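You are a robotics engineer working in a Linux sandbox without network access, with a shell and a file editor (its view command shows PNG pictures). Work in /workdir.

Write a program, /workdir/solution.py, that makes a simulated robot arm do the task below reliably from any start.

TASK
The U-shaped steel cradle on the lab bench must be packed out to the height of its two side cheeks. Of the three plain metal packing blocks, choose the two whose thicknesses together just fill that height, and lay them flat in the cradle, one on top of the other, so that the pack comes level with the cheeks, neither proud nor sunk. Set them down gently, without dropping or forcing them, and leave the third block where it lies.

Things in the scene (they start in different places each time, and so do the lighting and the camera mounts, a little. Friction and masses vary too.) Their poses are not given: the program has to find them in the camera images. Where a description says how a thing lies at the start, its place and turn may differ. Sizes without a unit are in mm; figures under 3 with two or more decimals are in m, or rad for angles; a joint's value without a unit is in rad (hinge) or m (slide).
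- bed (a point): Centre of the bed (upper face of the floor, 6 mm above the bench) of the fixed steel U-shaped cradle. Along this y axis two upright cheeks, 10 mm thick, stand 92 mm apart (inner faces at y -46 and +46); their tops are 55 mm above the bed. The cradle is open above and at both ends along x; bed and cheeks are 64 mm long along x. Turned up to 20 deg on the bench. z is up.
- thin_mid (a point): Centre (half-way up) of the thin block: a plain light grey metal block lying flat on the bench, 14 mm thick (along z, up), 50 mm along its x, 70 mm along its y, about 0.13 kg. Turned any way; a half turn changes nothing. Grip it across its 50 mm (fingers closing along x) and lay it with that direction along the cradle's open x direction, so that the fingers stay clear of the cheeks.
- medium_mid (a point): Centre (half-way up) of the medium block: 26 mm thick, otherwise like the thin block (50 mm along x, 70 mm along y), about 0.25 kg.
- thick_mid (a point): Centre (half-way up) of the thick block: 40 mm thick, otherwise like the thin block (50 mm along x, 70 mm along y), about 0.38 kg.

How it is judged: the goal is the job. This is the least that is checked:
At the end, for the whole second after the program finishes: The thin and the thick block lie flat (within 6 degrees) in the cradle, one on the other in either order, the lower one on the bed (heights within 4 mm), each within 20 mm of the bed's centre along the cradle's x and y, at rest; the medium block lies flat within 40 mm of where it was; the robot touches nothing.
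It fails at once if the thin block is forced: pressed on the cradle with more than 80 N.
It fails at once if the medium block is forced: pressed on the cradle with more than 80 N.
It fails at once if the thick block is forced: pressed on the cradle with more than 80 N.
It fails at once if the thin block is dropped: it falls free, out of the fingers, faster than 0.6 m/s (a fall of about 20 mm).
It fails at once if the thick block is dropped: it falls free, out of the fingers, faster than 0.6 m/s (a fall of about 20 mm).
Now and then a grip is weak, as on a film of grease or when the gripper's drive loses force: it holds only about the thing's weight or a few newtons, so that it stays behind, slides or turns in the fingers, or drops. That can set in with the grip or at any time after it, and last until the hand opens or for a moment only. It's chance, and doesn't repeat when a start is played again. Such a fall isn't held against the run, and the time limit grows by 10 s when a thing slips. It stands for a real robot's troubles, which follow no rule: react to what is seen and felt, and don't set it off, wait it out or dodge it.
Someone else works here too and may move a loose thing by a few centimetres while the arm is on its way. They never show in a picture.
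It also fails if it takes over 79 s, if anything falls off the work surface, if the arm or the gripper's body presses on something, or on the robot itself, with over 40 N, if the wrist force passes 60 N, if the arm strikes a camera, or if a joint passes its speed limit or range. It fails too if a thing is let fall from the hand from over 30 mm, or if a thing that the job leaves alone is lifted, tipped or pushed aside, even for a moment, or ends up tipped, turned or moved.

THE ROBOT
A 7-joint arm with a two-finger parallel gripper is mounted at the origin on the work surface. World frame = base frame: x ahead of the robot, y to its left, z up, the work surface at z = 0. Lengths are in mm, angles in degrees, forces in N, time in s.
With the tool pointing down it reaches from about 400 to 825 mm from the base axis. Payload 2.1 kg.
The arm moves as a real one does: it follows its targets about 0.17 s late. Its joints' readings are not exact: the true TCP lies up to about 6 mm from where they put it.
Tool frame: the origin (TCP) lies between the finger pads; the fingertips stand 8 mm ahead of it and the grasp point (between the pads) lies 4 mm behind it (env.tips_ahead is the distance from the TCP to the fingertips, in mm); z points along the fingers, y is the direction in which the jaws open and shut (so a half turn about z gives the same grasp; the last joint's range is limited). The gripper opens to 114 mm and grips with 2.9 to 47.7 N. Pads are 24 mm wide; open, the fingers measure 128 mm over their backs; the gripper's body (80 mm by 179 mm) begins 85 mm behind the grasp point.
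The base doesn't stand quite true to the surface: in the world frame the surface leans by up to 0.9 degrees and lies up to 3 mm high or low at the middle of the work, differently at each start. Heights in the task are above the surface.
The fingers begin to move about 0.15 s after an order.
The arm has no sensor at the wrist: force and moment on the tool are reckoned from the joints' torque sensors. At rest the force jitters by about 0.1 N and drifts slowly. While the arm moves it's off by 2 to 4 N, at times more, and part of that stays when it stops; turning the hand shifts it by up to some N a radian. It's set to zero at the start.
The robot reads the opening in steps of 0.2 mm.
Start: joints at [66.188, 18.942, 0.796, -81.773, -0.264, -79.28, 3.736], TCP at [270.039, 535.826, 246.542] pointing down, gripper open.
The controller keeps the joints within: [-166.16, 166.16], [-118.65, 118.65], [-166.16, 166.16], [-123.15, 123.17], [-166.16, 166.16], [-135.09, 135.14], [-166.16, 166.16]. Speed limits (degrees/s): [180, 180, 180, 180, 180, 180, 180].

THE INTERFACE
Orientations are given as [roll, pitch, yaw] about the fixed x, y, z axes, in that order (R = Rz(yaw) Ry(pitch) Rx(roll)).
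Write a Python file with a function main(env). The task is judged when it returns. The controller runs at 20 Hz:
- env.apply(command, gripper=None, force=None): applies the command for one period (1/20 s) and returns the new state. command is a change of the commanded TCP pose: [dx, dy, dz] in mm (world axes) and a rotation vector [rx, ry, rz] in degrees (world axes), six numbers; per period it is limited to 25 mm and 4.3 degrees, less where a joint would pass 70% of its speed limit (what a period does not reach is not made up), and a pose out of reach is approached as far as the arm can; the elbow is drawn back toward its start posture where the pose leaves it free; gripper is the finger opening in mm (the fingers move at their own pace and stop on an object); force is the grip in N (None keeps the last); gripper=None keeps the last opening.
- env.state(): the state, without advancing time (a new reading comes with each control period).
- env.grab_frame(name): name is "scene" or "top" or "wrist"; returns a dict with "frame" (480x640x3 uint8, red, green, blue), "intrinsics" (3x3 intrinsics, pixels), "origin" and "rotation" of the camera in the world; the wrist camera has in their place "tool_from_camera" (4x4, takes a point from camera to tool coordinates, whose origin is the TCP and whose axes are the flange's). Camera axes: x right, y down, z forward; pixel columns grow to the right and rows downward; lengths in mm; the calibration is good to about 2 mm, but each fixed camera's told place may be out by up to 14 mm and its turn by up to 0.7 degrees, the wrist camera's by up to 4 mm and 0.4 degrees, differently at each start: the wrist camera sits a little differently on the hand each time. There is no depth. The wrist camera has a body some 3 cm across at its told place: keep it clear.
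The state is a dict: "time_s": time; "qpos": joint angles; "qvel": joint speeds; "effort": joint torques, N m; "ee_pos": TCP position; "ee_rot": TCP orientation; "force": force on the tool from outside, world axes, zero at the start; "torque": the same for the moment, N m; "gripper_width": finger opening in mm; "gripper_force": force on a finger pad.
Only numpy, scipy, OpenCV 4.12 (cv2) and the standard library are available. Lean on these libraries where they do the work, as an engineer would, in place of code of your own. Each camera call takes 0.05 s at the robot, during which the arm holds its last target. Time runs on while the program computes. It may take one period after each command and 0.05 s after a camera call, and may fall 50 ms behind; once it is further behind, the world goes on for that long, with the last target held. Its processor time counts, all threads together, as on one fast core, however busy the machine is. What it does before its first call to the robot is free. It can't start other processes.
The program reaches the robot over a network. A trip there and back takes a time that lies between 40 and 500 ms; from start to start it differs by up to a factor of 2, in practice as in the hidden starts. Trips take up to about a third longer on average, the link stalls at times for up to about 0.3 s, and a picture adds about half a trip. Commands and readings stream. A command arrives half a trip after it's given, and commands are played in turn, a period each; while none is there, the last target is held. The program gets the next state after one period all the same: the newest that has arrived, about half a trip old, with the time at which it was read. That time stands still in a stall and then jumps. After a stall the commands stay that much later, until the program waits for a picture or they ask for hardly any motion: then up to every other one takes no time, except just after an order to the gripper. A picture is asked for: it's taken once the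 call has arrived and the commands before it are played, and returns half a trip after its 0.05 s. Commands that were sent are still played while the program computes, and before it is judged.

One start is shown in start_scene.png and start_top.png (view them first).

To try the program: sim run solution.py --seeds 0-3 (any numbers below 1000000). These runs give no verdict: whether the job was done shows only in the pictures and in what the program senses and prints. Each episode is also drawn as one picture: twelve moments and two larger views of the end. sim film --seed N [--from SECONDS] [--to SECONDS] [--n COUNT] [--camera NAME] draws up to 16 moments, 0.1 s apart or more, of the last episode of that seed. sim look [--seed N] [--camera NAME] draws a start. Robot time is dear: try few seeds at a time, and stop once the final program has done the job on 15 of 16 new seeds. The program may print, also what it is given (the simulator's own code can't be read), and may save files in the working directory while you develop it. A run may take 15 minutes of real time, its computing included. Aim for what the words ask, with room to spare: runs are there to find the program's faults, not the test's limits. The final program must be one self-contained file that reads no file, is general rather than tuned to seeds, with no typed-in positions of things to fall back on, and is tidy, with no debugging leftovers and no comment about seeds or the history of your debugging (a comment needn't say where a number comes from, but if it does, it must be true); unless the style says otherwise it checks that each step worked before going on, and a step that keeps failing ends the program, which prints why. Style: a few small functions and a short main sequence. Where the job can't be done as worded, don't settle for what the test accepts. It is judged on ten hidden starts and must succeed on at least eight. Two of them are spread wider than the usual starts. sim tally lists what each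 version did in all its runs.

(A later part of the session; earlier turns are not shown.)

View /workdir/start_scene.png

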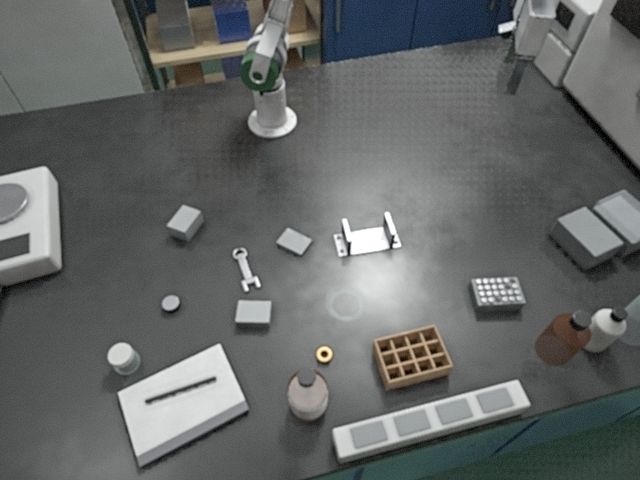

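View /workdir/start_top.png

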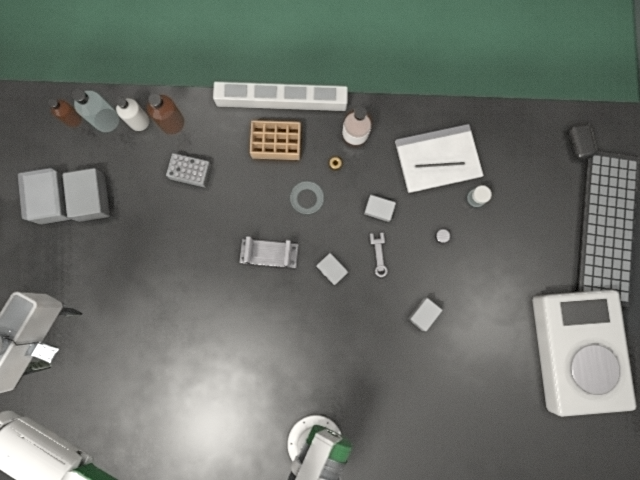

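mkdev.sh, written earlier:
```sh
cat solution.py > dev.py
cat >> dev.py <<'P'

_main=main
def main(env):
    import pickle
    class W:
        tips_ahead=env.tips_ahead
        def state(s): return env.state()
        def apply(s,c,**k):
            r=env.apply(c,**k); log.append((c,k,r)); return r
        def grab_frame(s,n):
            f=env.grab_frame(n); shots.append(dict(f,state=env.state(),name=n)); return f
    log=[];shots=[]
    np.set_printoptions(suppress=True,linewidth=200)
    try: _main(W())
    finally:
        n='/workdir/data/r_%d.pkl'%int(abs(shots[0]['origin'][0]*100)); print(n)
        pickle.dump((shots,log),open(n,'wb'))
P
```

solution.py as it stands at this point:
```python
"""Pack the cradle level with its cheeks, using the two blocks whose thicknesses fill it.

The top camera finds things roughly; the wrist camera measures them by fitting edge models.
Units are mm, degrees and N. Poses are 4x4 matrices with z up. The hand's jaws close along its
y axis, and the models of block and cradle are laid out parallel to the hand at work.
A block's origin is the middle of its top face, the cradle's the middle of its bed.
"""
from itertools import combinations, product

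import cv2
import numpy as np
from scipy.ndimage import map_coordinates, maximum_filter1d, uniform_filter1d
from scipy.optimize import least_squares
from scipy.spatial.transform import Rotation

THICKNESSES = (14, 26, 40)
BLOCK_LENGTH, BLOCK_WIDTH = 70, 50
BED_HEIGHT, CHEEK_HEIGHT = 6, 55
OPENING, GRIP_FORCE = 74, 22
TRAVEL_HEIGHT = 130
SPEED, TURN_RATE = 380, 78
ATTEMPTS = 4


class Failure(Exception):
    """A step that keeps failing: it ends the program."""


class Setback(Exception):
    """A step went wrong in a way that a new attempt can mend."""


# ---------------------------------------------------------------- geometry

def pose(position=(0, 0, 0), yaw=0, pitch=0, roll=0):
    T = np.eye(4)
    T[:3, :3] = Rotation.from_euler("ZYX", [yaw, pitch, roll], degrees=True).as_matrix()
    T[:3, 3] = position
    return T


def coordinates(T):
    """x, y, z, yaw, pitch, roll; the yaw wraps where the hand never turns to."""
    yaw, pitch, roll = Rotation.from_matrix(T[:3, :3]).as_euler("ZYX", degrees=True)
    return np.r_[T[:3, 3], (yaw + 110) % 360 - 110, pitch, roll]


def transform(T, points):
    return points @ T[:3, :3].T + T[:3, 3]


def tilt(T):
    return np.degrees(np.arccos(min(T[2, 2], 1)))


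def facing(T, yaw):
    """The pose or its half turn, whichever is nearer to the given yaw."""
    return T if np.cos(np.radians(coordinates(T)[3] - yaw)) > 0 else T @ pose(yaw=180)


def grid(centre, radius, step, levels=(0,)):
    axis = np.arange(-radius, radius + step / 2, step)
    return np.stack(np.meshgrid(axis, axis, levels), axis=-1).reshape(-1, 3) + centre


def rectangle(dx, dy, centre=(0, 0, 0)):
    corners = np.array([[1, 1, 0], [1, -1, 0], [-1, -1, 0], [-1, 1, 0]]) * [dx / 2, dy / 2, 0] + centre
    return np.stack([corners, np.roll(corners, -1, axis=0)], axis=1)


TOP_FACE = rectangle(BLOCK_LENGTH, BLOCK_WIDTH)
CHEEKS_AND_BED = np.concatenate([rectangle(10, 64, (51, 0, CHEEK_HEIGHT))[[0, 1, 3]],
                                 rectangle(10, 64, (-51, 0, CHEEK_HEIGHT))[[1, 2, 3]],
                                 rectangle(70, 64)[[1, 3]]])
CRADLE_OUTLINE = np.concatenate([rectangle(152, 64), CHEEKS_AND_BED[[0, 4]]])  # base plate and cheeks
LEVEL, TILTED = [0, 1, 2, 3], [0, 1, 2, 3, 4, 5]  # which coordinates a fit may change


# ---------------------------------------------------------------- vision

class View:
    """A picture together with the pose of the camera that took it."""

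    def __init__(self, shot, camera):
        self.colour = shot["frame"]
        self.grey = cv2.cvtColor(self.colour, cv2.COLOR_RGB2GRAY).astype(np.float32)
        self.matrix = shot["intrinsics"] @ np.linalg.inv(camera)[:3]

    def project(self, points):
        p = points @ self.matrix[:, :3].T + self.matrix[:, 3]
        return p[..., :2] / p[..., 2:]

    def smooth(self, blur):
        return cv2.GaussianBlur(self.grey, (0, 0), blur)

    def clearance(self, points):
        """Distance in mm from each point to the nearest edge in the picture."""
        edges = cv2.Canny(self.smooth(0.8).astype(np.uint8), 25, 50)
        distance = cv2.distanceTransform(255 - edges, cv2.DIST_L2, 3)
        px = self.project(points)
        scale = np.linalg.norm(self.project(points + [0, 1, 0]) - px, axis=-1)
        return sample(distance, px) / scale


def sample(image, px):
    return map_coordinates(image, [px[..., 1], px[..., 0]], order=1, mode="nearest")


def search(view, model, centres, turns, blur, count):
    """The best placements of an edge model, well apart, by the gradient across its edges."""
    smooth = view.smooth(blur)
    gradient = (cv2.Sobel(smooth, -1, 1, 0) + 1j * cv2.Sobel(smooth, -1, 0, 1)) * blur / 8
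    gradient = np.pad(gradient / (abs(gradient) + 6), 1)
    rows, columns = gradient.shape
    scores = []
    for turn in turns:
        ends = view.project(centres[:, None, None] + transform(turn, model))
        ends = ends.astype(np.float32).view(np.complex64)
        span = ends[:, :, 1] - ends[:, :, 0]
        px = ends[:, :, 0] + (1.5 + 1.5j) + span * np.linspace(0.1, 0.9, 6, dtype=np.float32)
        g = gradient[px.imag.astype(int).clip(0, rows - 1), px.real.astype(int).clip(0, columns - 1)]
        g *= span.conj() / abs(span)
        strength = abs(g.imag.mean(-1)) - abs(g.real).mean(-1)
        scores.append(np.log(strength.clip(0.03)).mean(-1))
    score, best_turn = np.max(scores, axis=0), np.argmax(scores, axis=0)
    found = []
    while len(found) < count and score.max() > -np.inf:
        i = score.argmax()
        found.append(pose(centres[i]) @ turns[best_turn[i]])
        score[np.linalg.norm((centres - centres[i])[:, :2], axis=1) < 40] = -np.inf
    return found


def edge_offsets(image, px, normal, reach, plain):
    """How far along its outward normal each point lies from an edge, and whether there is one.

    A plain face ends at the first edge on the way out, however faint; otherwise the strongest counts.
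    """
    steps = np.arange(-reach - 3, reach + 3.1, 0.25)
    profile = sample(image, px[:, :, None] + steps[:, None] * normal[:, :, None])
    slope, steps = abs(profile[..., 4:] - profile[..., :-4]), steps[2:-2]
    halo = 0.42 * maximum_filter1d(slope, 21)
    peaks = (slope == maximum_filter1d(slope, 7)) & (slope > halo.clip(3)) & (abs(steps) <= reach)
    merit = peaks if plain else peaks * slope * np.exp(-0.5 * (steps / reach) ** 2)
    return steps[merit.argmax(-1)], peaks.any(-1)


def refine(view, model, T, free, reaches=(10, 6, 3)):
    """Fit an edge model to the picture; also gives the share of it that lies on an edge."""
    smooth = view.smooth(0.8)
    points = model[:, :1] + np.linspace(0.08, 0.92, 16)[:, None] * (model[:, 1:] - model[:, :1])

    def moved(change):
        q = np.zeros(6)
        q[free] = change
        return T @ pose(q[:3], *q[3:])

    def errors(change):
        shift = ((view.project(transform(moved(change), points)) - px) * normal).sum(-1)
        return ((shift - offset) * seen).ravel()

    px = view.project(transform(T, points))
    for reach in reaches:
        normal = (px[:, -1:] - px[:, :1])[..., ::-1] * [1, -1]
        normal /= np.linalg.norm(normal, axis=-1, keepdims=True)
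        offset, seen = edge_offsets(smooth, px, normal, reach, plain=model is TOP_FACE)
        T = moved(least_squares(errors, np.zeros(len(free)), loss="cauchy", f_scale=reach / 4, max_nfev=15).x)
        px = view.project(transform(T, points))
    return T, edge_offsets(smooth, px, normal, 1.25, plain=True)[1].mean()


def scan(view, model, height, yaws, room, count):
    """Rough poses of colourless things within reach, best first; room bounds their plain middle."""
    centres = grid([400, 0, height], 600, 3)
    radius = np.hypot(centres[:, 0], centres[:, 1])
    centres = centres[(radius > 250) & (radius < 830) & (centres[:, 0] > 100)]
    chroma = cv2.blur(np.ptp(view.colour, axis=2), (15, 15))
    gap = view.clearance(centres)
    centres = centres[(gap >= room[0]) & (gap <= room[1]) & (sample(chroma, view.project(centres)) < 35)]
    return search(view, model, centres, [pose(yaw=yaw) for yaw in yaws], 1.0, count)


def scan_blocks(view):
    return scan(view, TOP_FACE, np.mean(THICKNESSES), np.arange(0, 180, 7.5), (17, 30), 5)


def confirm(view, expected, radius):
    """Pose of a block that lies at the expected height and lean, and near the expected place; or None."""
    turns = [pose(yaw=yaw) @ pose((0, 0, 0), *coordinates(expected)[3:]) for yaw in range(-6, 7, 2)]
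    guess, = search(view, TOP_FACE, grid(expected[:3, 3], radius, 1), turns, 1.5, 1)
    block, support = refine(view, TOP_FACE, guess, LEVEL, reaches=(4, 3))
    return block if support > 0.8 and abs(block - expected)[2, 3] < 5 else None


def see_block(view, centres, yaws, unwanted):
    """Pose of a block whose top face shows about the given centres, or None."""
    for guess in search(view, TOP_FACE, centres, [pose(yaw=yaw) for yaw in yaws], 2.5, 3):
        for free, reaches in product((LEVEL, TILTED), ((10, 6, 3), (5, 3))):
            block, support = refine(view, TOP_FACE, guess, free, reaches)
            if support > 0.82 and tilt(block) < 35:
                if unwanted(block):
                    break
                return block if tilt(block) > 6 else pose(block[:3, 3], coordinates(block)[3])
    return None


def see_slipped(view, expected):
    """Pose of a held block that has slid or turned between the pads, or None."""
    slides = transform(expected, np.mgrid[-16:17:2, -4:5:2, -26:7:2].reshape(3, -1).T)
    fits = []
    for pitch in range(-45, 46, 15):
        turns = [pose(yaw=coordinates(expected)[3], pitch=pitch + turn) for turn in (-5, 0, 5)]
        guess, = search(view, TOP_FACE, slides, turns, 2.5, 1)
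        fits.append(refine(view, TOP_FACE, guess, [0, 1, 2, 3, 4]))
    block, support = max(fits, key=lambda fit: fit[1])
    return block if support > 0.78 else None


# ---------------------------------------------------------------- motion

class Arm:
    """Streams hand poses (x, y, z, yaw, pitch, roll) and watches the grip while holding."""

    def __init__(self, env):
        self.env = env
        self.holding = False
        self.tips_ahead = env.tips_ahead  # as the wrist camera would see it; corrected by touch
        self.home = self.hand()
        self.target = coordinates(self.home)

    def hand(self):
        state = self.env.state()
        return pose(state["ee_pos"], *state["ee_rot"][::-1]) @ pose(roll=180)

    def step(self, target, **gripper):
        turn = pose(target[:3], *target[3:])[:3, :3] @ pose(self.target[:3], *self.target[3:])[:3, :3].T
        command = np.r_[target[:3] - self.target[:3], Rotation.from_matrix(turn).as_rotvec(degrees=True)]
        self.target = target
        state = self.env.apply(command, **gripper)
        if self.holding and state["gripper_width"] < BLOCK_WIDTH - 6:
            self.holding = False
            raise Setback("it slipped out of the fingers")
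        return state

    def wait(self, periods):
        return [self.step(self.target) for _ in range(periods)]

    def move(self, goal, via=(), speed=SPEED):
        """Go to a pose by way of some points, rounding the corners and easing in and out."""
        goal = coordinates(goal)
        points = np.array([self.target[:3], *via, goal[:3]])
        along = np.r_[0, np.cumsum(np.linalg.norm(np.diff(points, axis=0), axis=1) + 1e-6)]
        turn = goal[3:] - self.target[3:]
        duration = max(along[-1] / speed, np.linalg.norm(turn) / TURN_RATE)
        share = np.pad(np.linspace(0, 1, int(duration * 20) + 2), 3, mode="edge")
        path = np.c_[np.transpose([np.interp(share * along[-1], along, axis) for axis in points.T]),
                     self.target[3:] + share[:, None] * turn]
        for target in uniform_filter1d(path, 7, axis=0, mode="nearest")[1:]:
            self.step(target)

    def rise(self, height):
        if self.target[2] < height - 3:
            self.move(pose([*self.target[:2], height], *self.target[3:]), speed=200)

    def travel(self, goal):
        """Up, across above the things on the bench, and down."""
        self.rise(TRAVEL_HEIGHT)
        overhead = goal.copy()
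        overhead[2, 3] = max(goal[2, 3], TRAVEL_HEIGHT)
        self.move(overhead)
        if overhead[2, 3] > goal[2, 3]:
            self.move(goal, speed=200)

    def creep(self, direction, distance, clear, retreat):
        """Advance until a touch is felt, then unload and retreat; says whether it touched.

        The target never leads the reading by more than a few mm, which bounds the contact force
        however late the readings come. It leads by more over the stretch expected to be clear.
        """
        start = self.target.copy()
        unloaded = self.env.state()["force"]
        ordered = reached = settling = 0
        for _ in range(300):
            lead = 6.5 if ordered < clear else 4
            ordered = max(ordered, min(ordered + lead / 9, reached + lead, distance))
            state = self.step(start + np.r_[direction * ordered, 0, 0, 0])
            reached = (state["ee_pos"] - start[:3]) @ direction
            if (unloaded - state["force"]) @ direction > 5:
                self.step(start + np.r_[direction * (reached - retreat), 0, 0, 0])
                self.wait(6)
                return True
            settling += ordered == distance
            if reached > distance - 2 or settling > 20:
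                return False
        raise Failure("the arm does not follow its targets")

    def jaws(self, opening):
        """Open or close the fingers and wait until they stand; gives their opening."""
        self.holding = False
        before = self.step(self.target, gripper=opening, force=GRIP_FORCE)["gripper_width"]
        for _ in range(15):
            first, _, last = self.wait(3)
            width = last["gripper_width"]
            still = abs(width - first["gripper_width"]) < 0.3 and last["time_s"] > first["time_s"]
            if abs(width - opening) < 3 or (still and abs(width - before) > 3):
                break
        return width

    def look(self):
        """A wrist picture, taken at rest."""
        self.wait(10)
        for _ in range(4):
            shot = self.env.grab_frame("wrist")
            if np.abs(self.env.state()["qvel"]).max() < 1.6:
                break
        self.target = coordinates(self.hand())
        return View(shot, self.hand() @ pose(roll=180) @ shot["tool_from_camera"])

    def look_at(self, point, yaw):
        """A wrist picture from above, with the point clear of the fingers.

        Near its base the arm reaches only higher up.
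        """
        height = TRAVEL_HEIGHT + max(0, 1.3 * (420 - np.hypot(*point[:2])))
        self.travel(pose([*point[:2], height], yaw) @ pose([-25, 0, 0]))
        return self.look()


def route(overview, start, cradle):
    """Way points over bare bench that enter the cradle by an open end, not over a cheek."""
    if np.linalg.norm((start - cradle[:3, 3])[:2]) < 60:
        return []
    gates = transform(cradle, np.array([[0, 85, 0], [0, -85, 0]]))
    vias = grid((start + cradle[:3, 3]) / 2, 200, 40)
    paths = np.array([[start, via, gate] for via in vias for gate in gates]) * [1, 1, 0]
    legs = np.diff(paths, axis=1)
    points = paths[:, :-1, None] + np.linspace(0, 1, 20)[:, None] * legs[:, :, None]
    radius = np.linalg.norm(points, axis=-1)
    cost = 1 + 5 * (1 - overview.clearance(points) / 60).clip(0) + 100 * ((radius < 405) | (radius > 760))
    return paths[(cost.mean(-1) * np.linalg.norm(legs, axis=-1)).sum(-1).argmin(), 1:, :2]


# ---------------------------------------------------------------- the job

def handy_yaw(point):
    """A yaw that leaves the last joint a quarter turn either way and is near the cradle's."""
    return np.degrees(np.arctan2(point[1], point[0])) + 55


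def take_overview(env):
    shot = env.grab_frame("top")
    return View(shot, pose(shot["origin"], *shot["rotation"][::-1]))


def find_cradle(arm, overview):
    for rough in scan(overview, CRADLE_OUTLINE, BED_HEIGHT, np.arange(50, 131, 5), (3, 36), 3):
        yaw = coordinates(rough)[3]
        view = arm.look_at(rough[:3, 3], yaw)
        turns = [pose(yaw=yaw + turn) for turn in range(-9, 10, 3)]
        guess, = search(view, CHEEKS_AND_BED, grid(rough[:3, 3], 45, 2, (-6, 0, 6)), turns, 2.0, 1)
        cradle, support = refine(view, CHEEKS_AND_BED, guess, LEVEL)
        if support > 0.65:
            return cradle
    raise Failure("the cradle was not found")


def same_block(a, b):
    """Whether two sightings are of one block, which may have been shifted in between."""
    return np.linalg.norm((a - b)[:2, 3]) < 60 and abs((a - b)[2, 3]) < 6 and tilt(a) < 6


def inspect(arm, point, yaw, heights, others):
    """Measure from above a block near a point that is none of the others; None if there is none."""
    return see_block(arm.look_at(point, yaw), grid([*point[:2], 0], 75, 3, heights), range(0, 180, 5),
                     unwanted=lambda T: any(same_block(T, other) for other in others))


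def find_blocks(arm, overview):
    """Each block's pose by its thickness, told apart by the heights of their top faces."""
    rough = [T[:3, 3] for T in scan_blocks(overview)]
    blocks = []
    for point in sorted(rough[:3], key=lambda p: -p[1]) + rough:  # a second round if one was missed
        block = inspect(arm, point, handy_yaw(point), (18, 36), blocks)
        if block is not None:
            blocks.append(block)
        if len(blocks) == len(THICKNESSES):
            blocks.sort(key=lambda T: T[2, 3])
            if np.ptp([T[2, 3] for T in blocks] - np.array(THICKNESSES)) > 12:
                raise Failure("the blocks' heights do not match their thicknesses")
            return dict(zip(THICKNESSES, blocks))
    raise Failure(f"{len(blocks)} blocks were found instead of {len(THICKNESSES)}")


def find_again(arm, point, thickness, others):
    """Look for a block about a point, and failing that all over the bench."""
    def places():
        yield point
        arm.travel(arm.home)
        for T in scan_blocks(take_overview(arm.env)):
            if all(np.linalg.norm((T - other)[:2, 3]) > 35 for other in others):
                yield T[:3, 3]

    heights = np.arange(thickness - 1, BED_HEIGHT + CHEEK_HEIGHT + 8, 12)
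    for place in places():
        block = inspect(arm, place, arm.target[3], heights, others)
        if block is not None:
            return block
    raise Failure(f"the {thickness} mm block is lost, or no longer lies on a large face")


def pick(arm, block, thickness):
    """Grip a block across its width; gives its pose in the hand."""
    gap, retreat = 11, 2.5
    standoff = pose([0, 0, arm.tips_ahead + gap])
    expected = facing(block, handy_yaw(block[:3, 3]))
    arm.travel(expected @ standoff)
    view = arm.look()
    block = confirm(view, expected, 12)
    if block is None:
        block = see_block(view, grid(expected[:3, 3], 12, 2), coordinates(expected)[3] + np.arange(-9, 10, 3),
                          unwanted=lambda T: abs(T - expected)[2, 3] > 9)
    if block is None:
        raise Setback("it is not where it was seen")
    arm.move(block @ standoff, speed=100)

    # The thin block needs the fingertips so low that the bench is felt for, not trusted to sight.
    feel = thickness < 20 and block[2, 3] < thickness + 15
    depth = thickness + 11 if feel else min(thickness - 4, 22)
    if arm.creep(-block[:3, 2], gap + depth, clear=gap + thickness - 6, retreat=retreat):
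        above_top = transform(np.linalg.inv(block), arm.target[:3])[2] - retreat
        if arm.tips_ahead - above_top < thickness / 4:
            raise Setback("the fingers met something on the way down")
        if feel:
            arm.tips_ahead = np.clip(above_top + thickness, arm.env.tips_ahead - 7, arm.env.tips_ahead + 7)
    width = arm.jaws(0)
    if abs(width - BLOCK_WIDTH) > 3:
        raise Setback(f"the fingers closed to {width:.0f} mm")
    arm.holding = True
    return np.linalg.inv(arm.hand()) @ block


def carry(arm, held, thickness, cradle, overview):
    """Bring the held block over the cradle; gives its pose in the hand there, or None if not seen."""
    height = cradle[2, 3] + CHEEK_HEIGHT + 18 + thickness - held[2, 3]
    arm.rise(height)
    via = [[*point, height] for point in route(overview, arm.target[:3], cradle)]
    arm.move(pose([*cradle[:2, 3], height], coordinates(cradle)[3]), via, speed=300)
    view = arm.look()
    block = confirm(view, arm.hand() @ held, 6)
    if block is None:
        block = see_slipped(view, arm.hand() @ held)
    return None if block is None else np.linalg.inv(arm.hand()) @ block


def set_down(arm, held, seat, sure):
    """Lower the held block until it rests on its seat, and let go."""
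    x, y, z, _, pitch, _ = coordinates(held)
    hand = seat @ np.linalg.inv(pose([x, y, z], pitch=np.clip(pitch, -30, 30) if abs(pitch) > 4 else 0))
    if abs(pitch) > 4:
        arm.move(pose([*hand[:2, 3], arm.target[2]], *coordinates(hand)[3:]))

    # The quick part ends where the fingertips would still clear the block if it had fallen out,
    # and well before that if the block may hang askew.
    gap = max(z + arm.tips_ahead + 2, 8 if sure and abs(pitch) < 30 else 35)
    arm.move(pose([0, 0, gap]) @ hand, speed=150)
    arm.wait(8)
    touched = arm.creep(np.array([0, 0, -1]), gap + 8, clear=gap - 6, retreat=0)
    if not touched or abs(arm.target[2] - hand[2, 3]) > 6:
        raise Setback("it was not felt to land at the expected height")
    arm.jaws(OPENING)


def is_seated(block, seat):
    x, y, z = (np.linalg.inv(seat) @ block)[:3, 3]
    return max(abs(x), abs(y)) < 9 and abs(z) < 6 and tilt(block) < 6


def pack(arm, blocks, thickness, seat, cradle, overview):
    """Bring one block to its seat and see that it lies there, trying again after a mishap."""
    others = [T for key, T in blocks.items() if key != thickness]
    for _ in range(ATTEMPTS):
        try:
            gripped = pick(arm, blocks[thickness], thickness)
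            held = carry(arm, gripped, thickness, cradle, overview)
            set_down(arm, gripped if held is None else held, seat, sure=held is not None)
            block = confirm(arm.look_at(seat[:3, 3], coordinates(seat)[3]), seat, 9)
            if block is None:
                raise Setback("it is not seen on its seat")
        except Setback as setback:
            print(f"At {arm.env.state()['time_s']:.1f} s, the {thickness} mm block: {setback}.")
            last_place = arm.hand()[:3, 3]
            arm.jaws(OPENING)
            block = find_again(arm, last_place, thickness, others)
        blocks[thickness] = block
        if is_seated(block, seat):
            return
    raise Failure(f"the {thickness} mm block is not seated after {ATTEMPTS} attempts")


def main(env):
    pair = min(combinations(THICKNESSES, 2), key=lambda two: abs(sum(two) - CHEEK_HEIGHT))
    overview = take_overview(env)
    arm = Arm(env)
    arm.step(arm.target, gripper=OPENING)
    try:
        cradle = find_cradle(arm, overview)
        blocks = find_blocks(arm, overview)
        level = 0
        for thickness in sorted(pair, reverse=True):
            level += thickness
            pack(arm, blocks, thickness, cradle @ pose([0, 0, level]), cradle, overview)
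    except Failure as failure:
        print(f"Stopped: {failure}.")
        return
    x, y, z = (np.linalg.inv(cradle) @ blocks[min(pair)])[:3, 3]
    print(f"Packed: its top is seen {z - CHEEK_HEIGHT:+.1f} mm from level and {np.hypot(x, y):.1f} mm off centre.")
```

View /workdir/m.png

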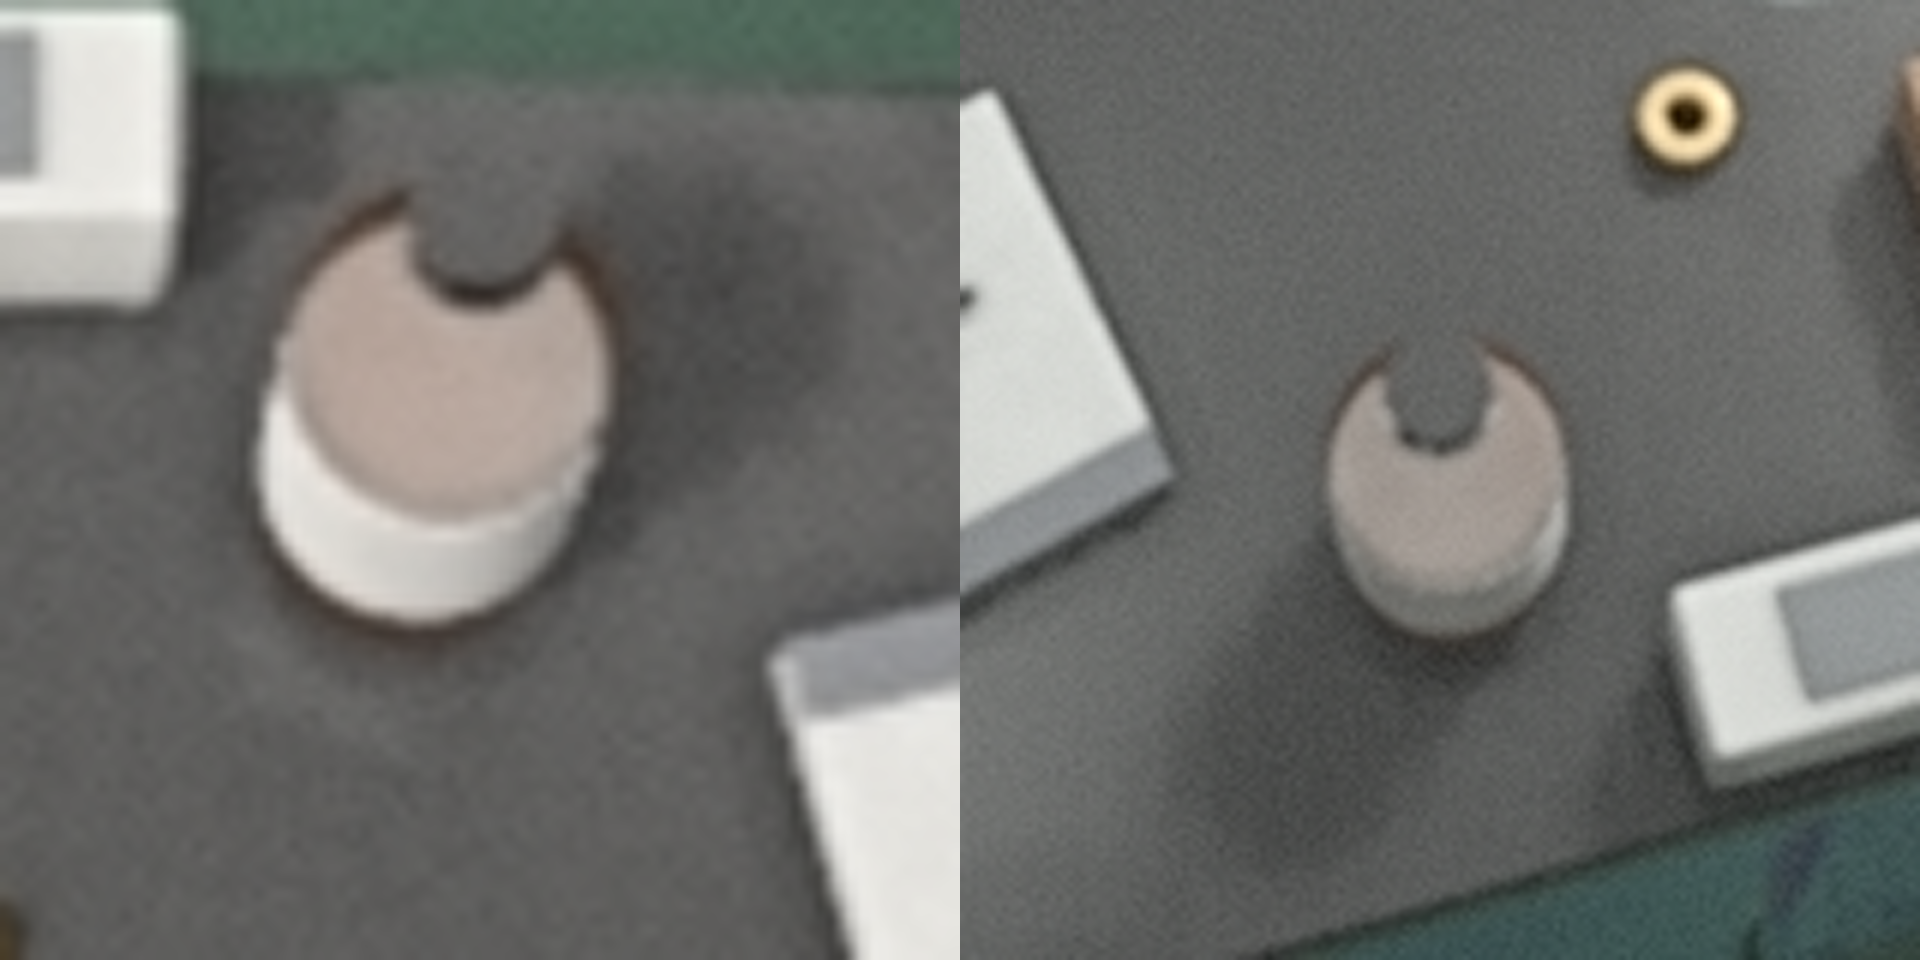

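```bash
cd /workdir; python3 -c "
from solution import *
import pickle
d=pickle.load(open('data/s_358222.pkl','rb'))
M=[View(d[n],pose(d[n]['origin'],*d[n]['rotation'][::-1])).matrix for n in ('top','scene')]
def tri(a,b):
    p=cv2.triangulatePoints(*M,np.array([335+a[0]/12-.5,90+a[1]/12-.5]),np.array([220+(b[0]-960)/6-.5,320+b[1]/6-.5]));return (p[:3]/p[3]).ravel().round()
print('cap',tri((488,210),(1438,385)))
p=cv2.triangulatePoints(*M,np.array([328.3,169.5]),np.array([220+(1686-960)/6-.5,320+116/6-.5]));print('washer',(p[:3]/p[3]).ravel())
"
```

```text
cap [ 842. -120.  166.]
washer [730.12287016  -8.4041695   32.3477173 ]
```

```bash
cd /workdir; python3 -c "
from solution import *
import pickle,glob
d=pickle.load(open('data/s_358222.pkl','rb'));t=d['top']
R=pose(t['origin'],*t['rotation'][::-1])[:3,:3]
ray=lambda u,v:(lambda r:r/-r[2])(R@np.linalg.solve(t['intrinsics'],[u,v,1]))
b=ray(369.4,129.9);c=ray(375.2,107.);print(t['origin'][2]*(1-np.linalg.norm(b[:2])/np.linalg.norm(c[:2])))
I=[]
for f in glob.glob('data/r_*.pkl'):
  for i,s in enumerate(pickle.load(open(f,'rb'))[0]):
    if s['name']=='wrist':
      im=s['frame'].astype(int);m=((im[...,0]-im[...,2]>20)&(im[...,0]-im[...,2]<50)&(im[...,0]-im[...,1]>14)).sum()
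      if m>6000: print(f,i,m,s['state']['ee_pos'].round());I.append(s['frame'][:,:,::-1])
while len(I)%4:I.append(I[0]*0)
cv2.imwrite('m.png',cv2.resize(np.vstack([np.hstack(I[i:i+4]) for i in range(0,len(I),4)]),None,fx=.5,fy=.5))
"
```

View /workdir/m.png

```text
142.4922775938679
data/r_37622.pkl 2 10991 [639. -87. 129.]
data/r_37622.pkl 3 11355 [640. -88. 130.]
data/r_35570.pkl 3 7711 [ 660. -135.  129.]
data/r_35570.pkl 4 7741 [ 660. -136.  131.]
data/r_34400.pkl 3 10723 [666. -88. 129.]
data/r_34400.pkl 6 6011 [675. -82.  62.]
data/r_35994.pkl 1 29602 [669.  33. 131.]
data/r_35994.pkl 8 29714 [665.  68.  87.]
data/r_35994.pkl 9 30138 [666.  69.  87.]
data/r_35994.pkl 10 30850 [672.  46. 131.]
data/r_35994.pkl 11 28629 [661.  72.  62.]
data/r_35994.pkl 12 29897 [663.  48. 130.]
data/r_35994.pkl 13 35389 [ 694. -128.   22.]
data/r_35994.pkl 14 35473 [ 695. -128.   24.]
data/r_35994.pkl 15 29477 [665.  69.  78.]
data/r_35994.pkl 16 29662 [666.  70.  78.]
data/r_35994.pkl 17 30715 [673.  44. 130.]
data/r_36193.pkl 1 6001 [597. 245. 133.]
data/r_36193.pkl 4 14573 [ 655. -111.  129.]
data/r_36193.pkl 5 14494 [ 656. -111.  129.]
data/r_36193.pkl 7 15681 [ 675. -115.   52.]
data/r_36193.pkl 10 9342 [610. 226. 131.]
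data/r_36193.pkl 13 9833 [612. 220. 130.]
```

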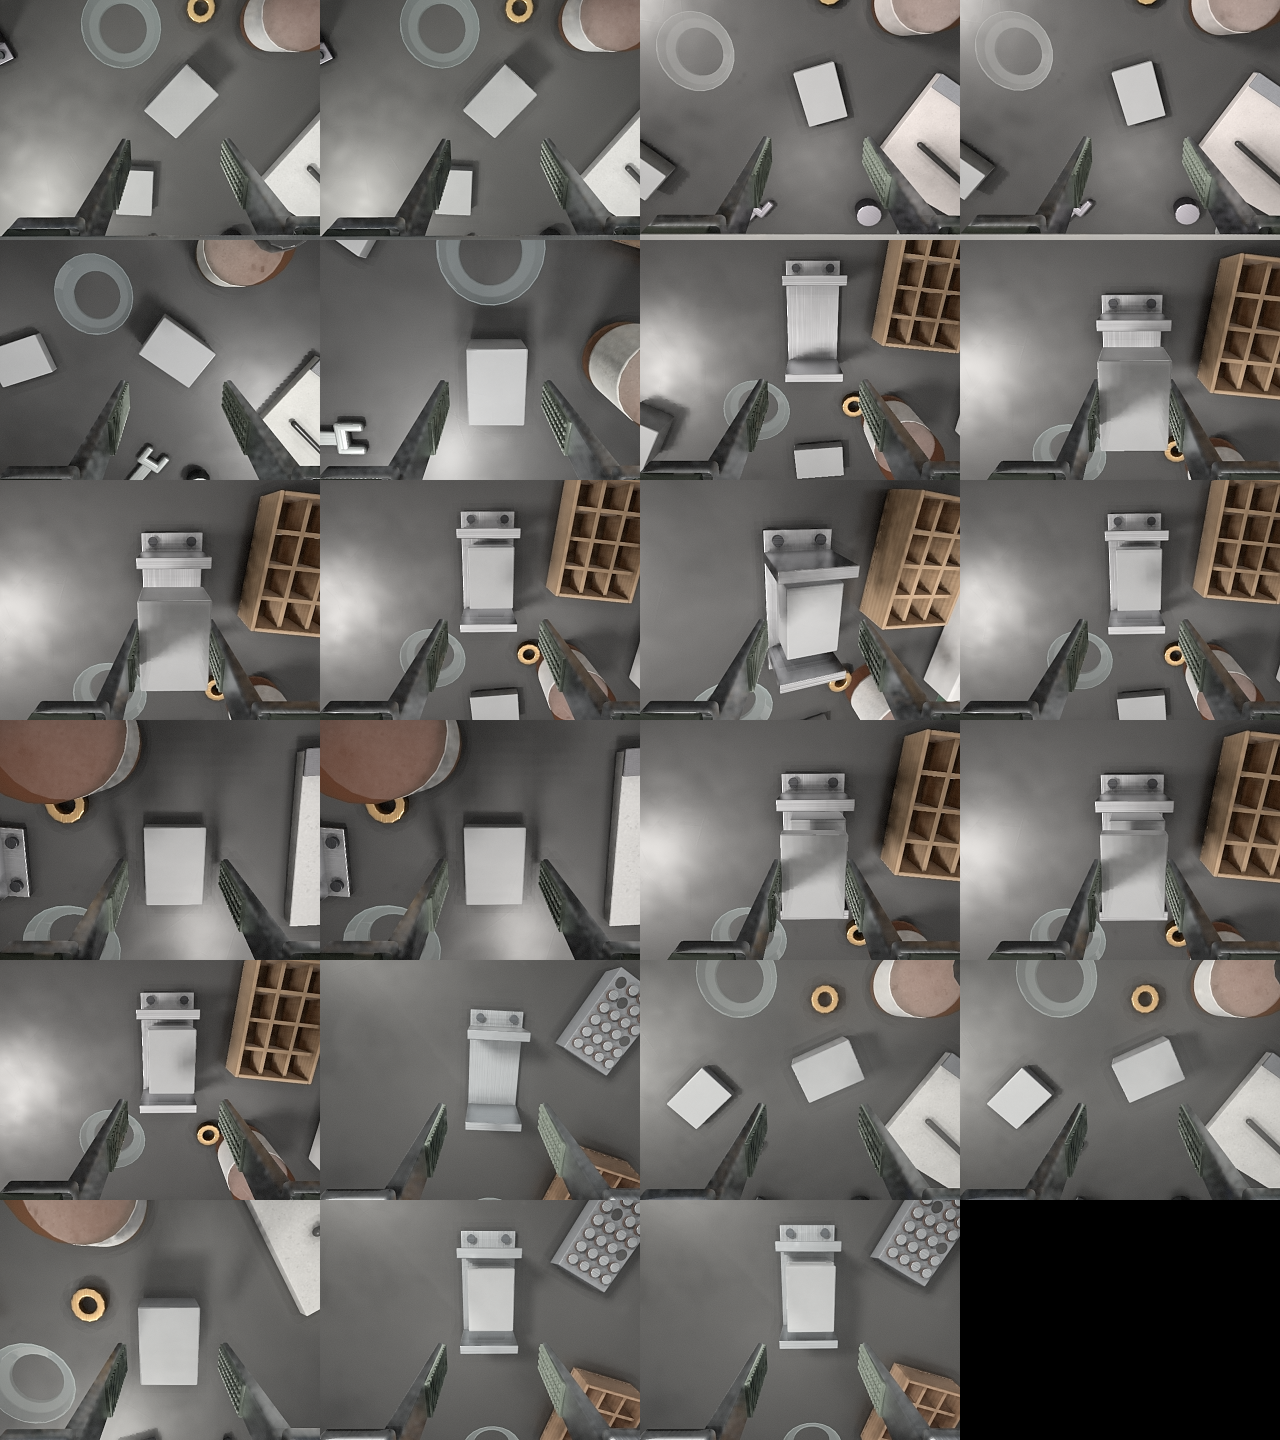

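```bash
cd /workdir; python3 - <<'E'
s=open('solution.py').read()
def rep(a,b):
    global s
    assert s.count(a)==1,a
    s=s.replace(a,b)
def between(a,b,new):
    global s
    i=s.index(a);j=s.index(b,i);s=s[:i]+new+s[j:]
rep("TRAVEL_HEIGHT = 130\n","CLEAR_HEIGHT = 158  # what crosses the bench stays above this, over bottles too\nLOOK_HEIGHT = 130\n")
between('    def travel','    def creep','''    def travel(self, goal):
        """Up, across and down; anything but a short hop goes above the things on the bench."""
        far = np.linalg.norm(goal[:2, 3] - self.target[:2]) > 40
        overhead = goal.copy()
        overhead[2, 3] = max(goal[2, 3], CLEAR_HEIGHT + self.env.tips_ahead if far else self.target[2])
        self.rise(overhead[2, 3])
        self.move(overhead)
        if overhead[2, 3] > goal[2, 3] + 1:
            self.move(goal, speed=250)

''')
rep("*self.target[3:]), speed=200)","*self.target[3:]), speed=250)")
rep("def look_at(self, point, yaw):","def look_at(self, point, yaw, height=LOOK_HEIGHT):")
rep("height = TRAVEL_HEIGHT + max(0, 1.3 * (420 - np.hypot(*point[:2])))","height = max(height, LOOK_HEIGHT + 1.3 * (420 - np.hypot(*point[:2])))")
rep('''    return see_block(arm.look_at(point, yaw), grid(''','''    view = arm.look_at(point, yaw, CLEAR_HEIGHT + arm.env.tips_ahead)
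    return see_block(view, grid(''')
between("    height = cradle[2, 3] + CHEEK","    view = arm.look()\n    block = confirm(view, arm.hand()",'''    hang = thickness - held[2, 3]
    height = cradle[2, 3] + CHEEK_HEIGHT + 18 + hang
    via = [[*point, CLEAR_HEIGHT + hang] for point in route(overview, arm.target[:3], cradle)]
    arm.rise(CLEAR_HEIGHT + hang if via else height)
    arm.move(pose([*cradle[:2, 3], height], coordinates(cradle)[3]), via, speed=300)
''')
open('solution.py','w').write(s)
E
sh mkdev.sh; python3 - <<'E'
s=open('/workdir/dev.py').read()
s=s.replace("    return block if support > 0.8 and","    print('  confirm',coordinates(block).round(1),round(support,2),round((block-expected)[2,3],1))\n    return block if support > 0.8 and")
s=s.replace("            if support > 0.82","            print('  fit',coordinates(block).round(1),round(support,2))\n            if support > 0.82")
s=s.replace("        if support > 0.65","        print('  cradle',coordinates(cradle).round(1),round(support,2))\n        if support > 0.65")
open('/workdir/dev.py','w').write(s)
E
for s in 1010 1005 1015; do sim run dev.py --seeds $s; done; sim tally | tail -2
```

```text
seed 1010: ran (46.34 s, 1.43 s of it while the program computed)
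  peaks (forces smoothed over 0.04 s; joint_speed as a share of its limit): {'wrist_N': 17.07, 'joint_speed': 0.5}
  printed:
      cradle [438.  194.5   1.8 108.4   0.    0. ] 1.0
      fit [500.1  59.4   9.9  32.9   0.    0. ] 1.0
      fit [662.8 -75.5  38.6 159.6   0.    0. ] 1.0
      fit [ 464.  -215.2   22.1  114.2    0.     0. ] 1.0
      confirm [660.3 -73.   36.3 -20.3   0.    0. ] 0.88 -2.2
      confirm [438.3 195.  116.4 108.4  -0.1  -0. ] 0.95 0.9
      confirm [437.8 194.3  40.1 108.2   0.    0. ] 0.86 -1.7
      confirm [498.6  58.6   8.2  33.1   0.    0. ] 0.97 -1.6
      confirm [438.8 194.7  89.8 109.   -0.   -0.1] 0.86 0.3
      confirm [437.9 195.6  54.8 108.6   0.    0. ] 0.83 -1.1
    Packed: its top is seen -2.1 mm from level and 1.1 mm off centre.
    /workdir/data/r_37030.pkl
seed 1010 drawn, picture: /workdir/pics/film_37_1010.png
1 run
seed 1005: ran (45.23 s, 1.52 s of it while the program computed)
  peaks (forces smoothed over 0.04 s; joint_speed as a share of its limit): {'wrist_N': 14.88, 'joint_speed': 0.41}
  printed:
      cradle [441.6 198.9   4.1  94.4   0.    0. ] 1.0
      fit [507.  -94.8  38.7  93.1   0.    0. ] 1.0
      fit [ 684.2 -124.9   25.7   62.3    0.     0. ] 1.0
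      fit [ 435.9 -315.4   13.5   24.1    0.     0. ] 1.0
      confirm [505.9 -94.7  37.   93.2   0.    0. ] 1.0 -1.6
      confirm [442.5 198.2 117.9  95.   -0.   -0.1] 0.91 0.0
      confirm [441.  199.7  44.   94.6   0.    0. ] 0.86 -0.1
      confirm [ 435.5 -315.4   11.3   24.1    0.     0. ] 1.0 -2.3
      confirm [441.3 197.9  90.6  94.3   0.    0. ] 0.94 -0.7
      confirm [443.7 200.2  60.4  93.9   0.    0. ] 1.0 2.3
    Packed: its top is seen +1.3 mm from level and 2.4 mm off centre.
    /workdir/data/r_36287.pkl
seed 1005 drawn, picture: /workdir/pics/film_38_1005.png
1 run
seed 1015: ran (47.1 s, 1.9 s of it while the program computed)
  peaks (forces smoothed over 0.04 s; joint_speed as a share of its limit): {'wrist_N': 19.08, 'joint_speed': 0.39}; upsets: ['thin was moved 29 mm at 5.3 s']
  printed:
      cradle [576.9 264.3   6.6  72.5   0.    0. ] 1.0
      fit [395.4 -48.7   9.9  71.    0.    0. ] 1.0
      fit [ 673.2 -122.4   28.1   59.5    0.     0. ] 1.0
      fit [ 591.4 -221.7   38.7  164.6    0.     0. ] 1.0
      confirm [ 588.9 -219.7   38.6  -14.7    0.     0. ] 0.97 -0.1
      confirm [579.1 266.7 121.   72.3  -0.2   0. ] 0.97 0.8
      confirm [577.5 261.3  46.   71.9   0.    0. ] 0.98 -0.6
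      confirm [395.4 -47.   11.5  71.1   0.    0. ] 1.0 1.6
      confirm [579.7 264.4  93.5  72.3  -0.1  -0.1] 0.88 -0.3
      confirm [576.4 263.6  58.8  72.3   0.    0. ] 0.8 -1.8
    At 43.5 s, the 14 mm block: it is not seen on its seat.
      fit [576.9 263.4  57.2  72.6   0.    0. ] 0.86
    Packed: its top is seen -4.4 mm from level and 0.9 mm off centre.
    /workdir/data/r_34592.pkl
seed 1015 drawn, picture: /workdir/pics/film_39_1015.png
1 run
version 8, dev.py: 3 runs, on seeds 1005,1010,1015; peak wrist force 19 N, highest fall 0 mm, largest shift of a thing to be left alone 0 mm
The program as it stands hasn't run.
```

```bash
cd /workdir; python3 - <<'E'
s=open('solution.py').read()
def rep(a,b):
    global s
    assert s.count(a)==1,a
    s=s.replace(a,b)
rep("def confirm(view, expected, radius):","def confirm(view, expected, radius, least_support=0.8):")
rep("if support > 0.8 and","if support > least_support and")
rep('''            block = confirm(arm.look_at(seat[:3, 3], coordinates(seat)[3]), seat, 9)
''','''            view = arm.look_at(seat[:3, 3], coordinates(seat)[3])
            block = confirm(view, seat, 9, least_support=0.7)  # its height was felt, so three edges will do
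''')
open('solution.py','w').write(s)
E
sim run solution.py --seeds 2000-2015 | grep -v 'drawn, picture'; sim tally | tail -1
```

```text
seed 2000: ran (47.51 s, 1.45 s of it while the program computed)
  peaks (forces smoothed over 0.04 s; joint_speed as a share of its limit): {'wrist_N': 13.03, 'joint_speed': 0.39}; upsets: ['thin was moved 18 mm at 5.1 s']
  printed:
    Packed: its top is seen +0.7 mm from level and 2.0 mm off centre.
seed 2001: ran (45.98 s, 1.57 s of it while the program computed)
  peaks (forces smoothed over 0.04 s; joint_speed as a share of its limit): {'wrist_N': 10.74, 'joint_speed': 0.41}
  printed:
    Packed: its top is seen -3.1 mm from level and 2.4 mm off centre.
seed 2002: ran (43.57 s, 1.57 s of it while the program computed)
  peaks (forces smoothed over 0.04 s; joint_speed as a share of its limit): {'wrist_N': 14.79, 'joint_speed': 0.3}
  printed:
    Packed: its top is seen -1.6 mm from level and 1.2 mm off centre.
seed 2003: ran (49.36 s, 1.54 s of it while the program computed)
  peaks (forces smoothed over 0.04 s; joint_speed as a share of its limit): {'wrist_N': 14.71, 'joint_speed': 0.47}
  printed:
    Packed: its top is seen -0.8 mm from level and 1.8 mm off centre.
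seed 2004: ran (44.22 s, 1.41 s of it while the program computed)
  peaks (forces smoothed over 0.04 s; joint_speed as a share of its limit): {'wrist_N': 15.89, 'joint_speed': 0.4}; upsets: ['thin was moved 35 mm at 5.3 s']
  printed:
    Packed: its top is seen -0.8 mm from level and 0.8 mm off centre.
seed 2005: ran (47.62 s, 1.51 s of it while the program computed)
  peaks (forces smoothed over 0.04 s; joint_speed as a share of its limit): {'wrist_N': 14.89, 'joint_speed': 0.61}; upsets: ['thin was moved 27 mm at 9.8 s']
  printed:
    Packed: its top is seen -1.0 mm from level and 0.7 mm off centre.
seed 2006: ran (44.59 s, 1.52 s of it while the program computed)
  peaks (forces smoothed over 0.04 s; joint_speed as a share of its limit): {'wrist_N': 14.3, 'joint_speed': 0.42}; upsets: ['thin was moved 24 mm at 2.3 s']
  printed:
    Packed: its top is seen -0.9 mm from level and 0.7 mm off centre.
seed 2007: ran (50.87 s, 1.73 s of it while the program computed)
  peaks (forces smoothed over 0.04 s; joint_speed as a share of its limit): {'wrist_N': 17.9, 'joint_speed': 0.42}; upsets: ['thin was moved 34 mm at 5.3 s']
  printed:
    Packed: its top is seen -3.0 mm from level and 2.5 mm off centre.
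seed 2008: ran (45.92 s, 1.66 s of it while the program computed)
  peaks (forces smoothed over 0.04 s; joint_speed as a share of its limit): {'wrist_N': 10.77, 'joint_speed': 0.3}
  printed:
    Packed: its top is seen -1.1 mm from level and 2.5 mm off centre.
seed 2009: ran (44.5 s, 1.49 s of it while the program computed)
  peaks (forces smoothed over 0.04 s; joint_speed as a share of its limit): {'wrist_N': 11.26, 'joint_speed': 0.36}; upsets: ['thin was moved 31 mm at 7.0 s']
  printed:
    Packed: its top is seen -1.8 mm from level and 2.8 mm off centre.
seed 2010: ran (46.63 s, 1.57 s of it while the program computed)
  peaks (forces smoothed over 0.04 s; joint_speed as a share of its limit): {'wrist_N': 15.83, 'joint_speed': 0.33}
  printed:
    Packed: its top is seen +0.1 mm from level and 1.4 mm off centre.
seed 2011: ran (46.43 s, 1.52 s of it while the program computed)
  peaks (forces smoothed over 0.04 s; joint_speed as a share of its limit): {'wrist_N': 9.82, 'joint_speed': 0.3}; upsets: ['thin was moved 30 mm at 9.2 s']
  printed:
    Packed: its top is seen -3.1 mm from level and 2.5 mm off centre.
seed 2012: ran (50.13 s, 1.52 s of it while the program computed)
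  peaks (forces smoothed over 0.04 s; joint_speed as a share of its limit): {'wrist_N': 14.83, 'joint_speed': 0.5}
  printed:
    Packed: its top is seen +0.0 mm from level and 2.4 mm off centre.
seed 2013: ran (44.95 s, 1.48 s of it while the program computed)
  peaks (forces smoothed over 0.04 s; joint_speed as a share of its limit): {'wrist_N': 12.39, 'joint_speed': 0.43}; upsets: ['thin was moved 24 mm at 9.2 s']
  printed:
    Packed: its top is seen -2.5 mm from level and 2.6 mm off centre.
seed 2014: ran (46.55 s, 1.62 s of it while the program computed)
  peaks (forces smoothed over 0.04 s; joint_speed as a share of its limit): {'wrist_N': 10.63, 'joint_speed': 0.33}; upsets: ['thin was moved 28 mm at 7.4 s']
  printed:
    Packed: its top is seen -1.6 mm from level and 1.3 mm off centre.
seed 2015: ran (48.37 s, 1.47 s of it while the program computed)
  peaks (forces smoothed over 0.04 s; joint_speed as a share of its limit): {'wrist_N': 11.18, 'joint_speed': 0.42}; upsets: ['thin was moved 31 mm at 5.5 s']
  printed:
    Packed: its top is seen -3.7 mm from level and 0.3 mm off centre.
16 run
version 9, solution.py as it stands: 16 runs, on seeds 2000-2015; peak wrist force 18 N, highest fall 0 mm, largest shift of a thing to be left alone 0 mm
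```

```bash
cd /workdir; python3 -c "
import cv2,numpy as np,glob
I=[]
for s in range(2000,2016):
    im=cv2.imread(glob.glob(f'pics/film_*_{s}.png')[0])
    a=cv2.cvtColor(im[0:225,0:300],6);b=cv2.cvtColor(im[450:675,900:1200],6)
    t=np.hstack([im[720:1000,230:400],cv2.resize(np.dstack([a,a,b])[40:210,40:240],(330,280),interpolation=cv2.INTER_CUBIC)])
    cv2.putText(t,str(s),(3,14),0,.5,(0,255,255),1);I.append(t)
cv2.imwrite('m.png',np.vstack([np.hstack(I[i:i+4]) for i in range(0,16,4)]))"; rm -rf dev.py verbose.py vis.py t?.py kin.py lg.py show.py grab.py explore.py mkdev.sh m1.png tops data __pycache__; grep -n "print\|open(" solution.py; wc -l solution.py; sim tally | tail -1
```

View /workdir/m.png

```text
495:            print(f"At {arm.env.state()['time_s']:.1f} s, the {thickness} mm block: {setback}.")
518:        print(f"Stopped: {failure}.")
521:    print(f"Packed: its top is seen {z - CHEEK_HEIGHT:+.1f} mm from level and {np.hypot(x, y):.1f} mm off centre.")
521 solution.py
version 9, solution.py as it stands: 16 runs, on seeds 2000-2015; peak wrist force 18 N, highest fall 0 mm, largest shift of a thing to be left alone 0 mm
```

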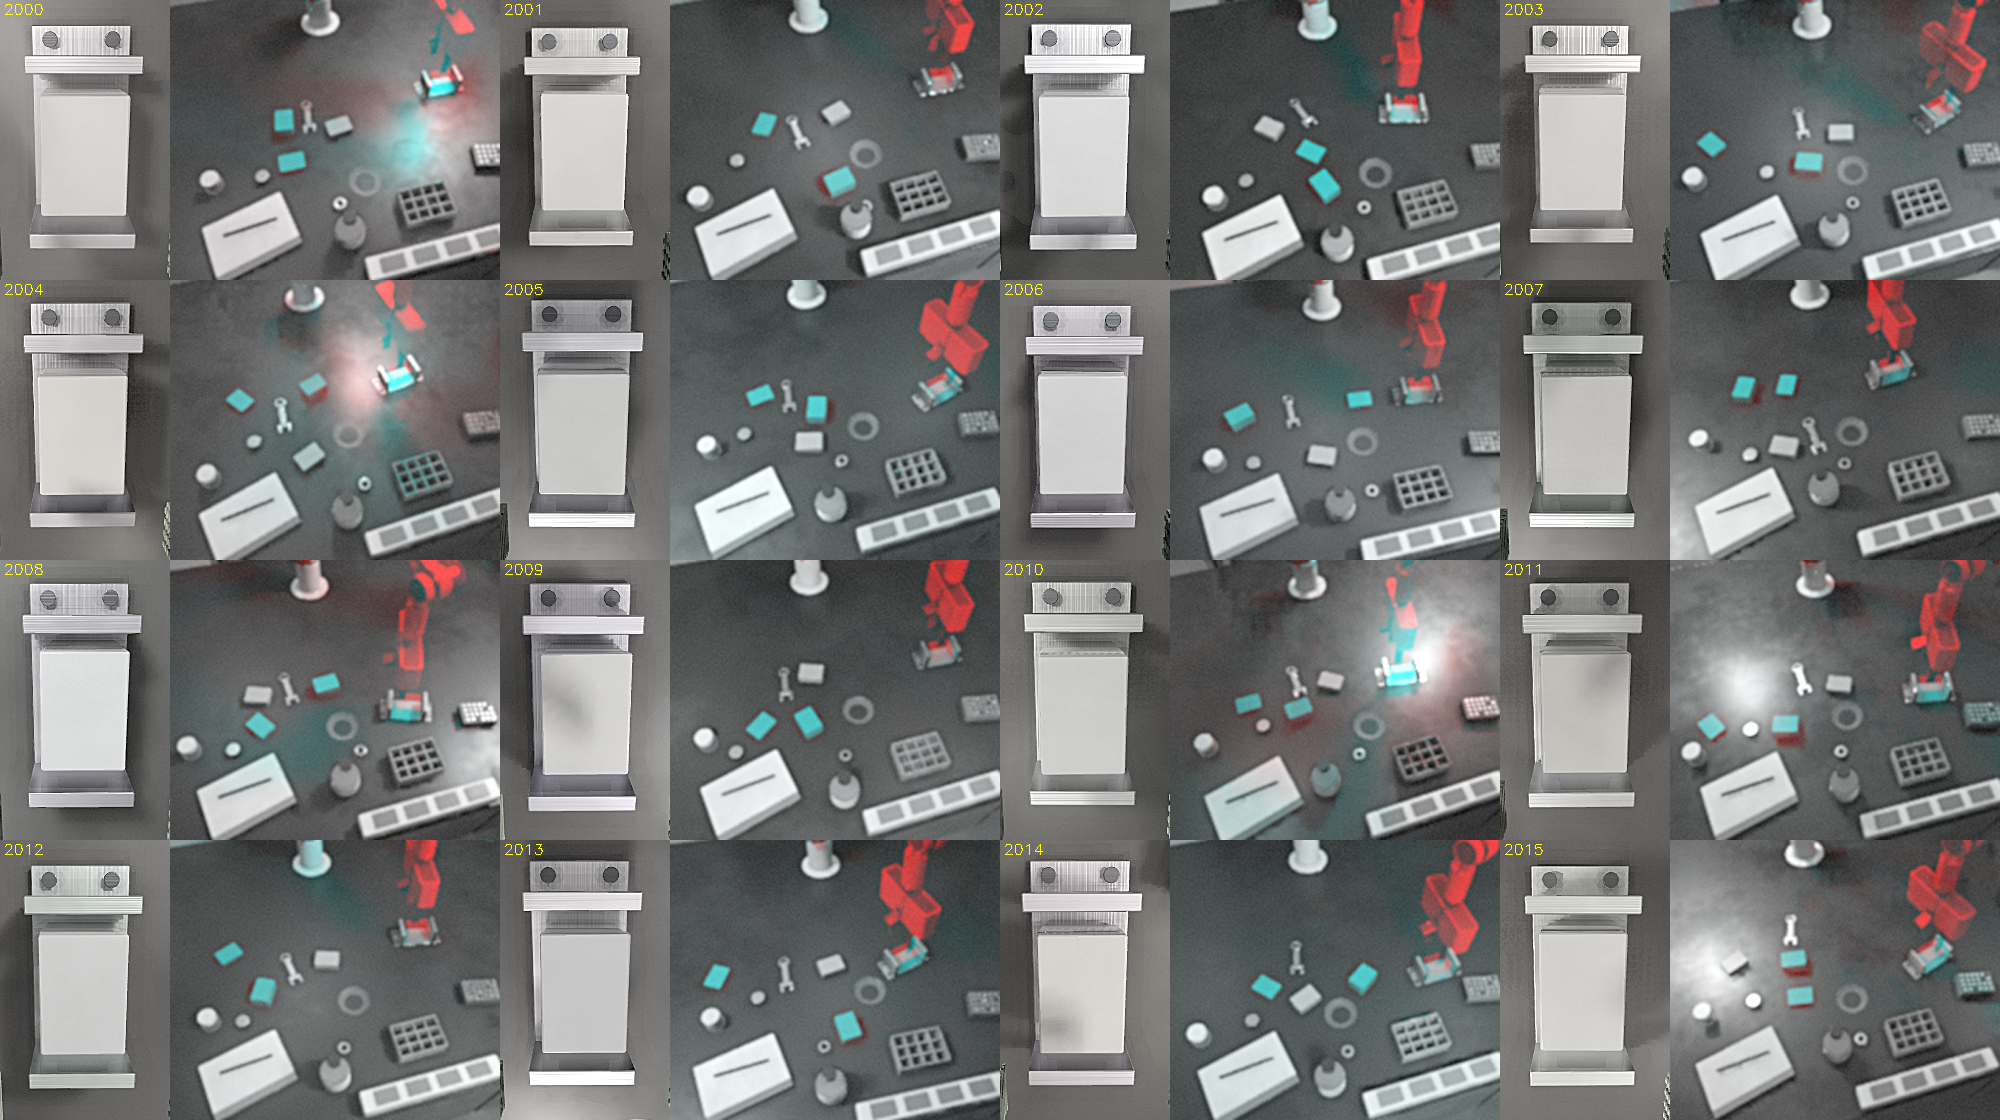

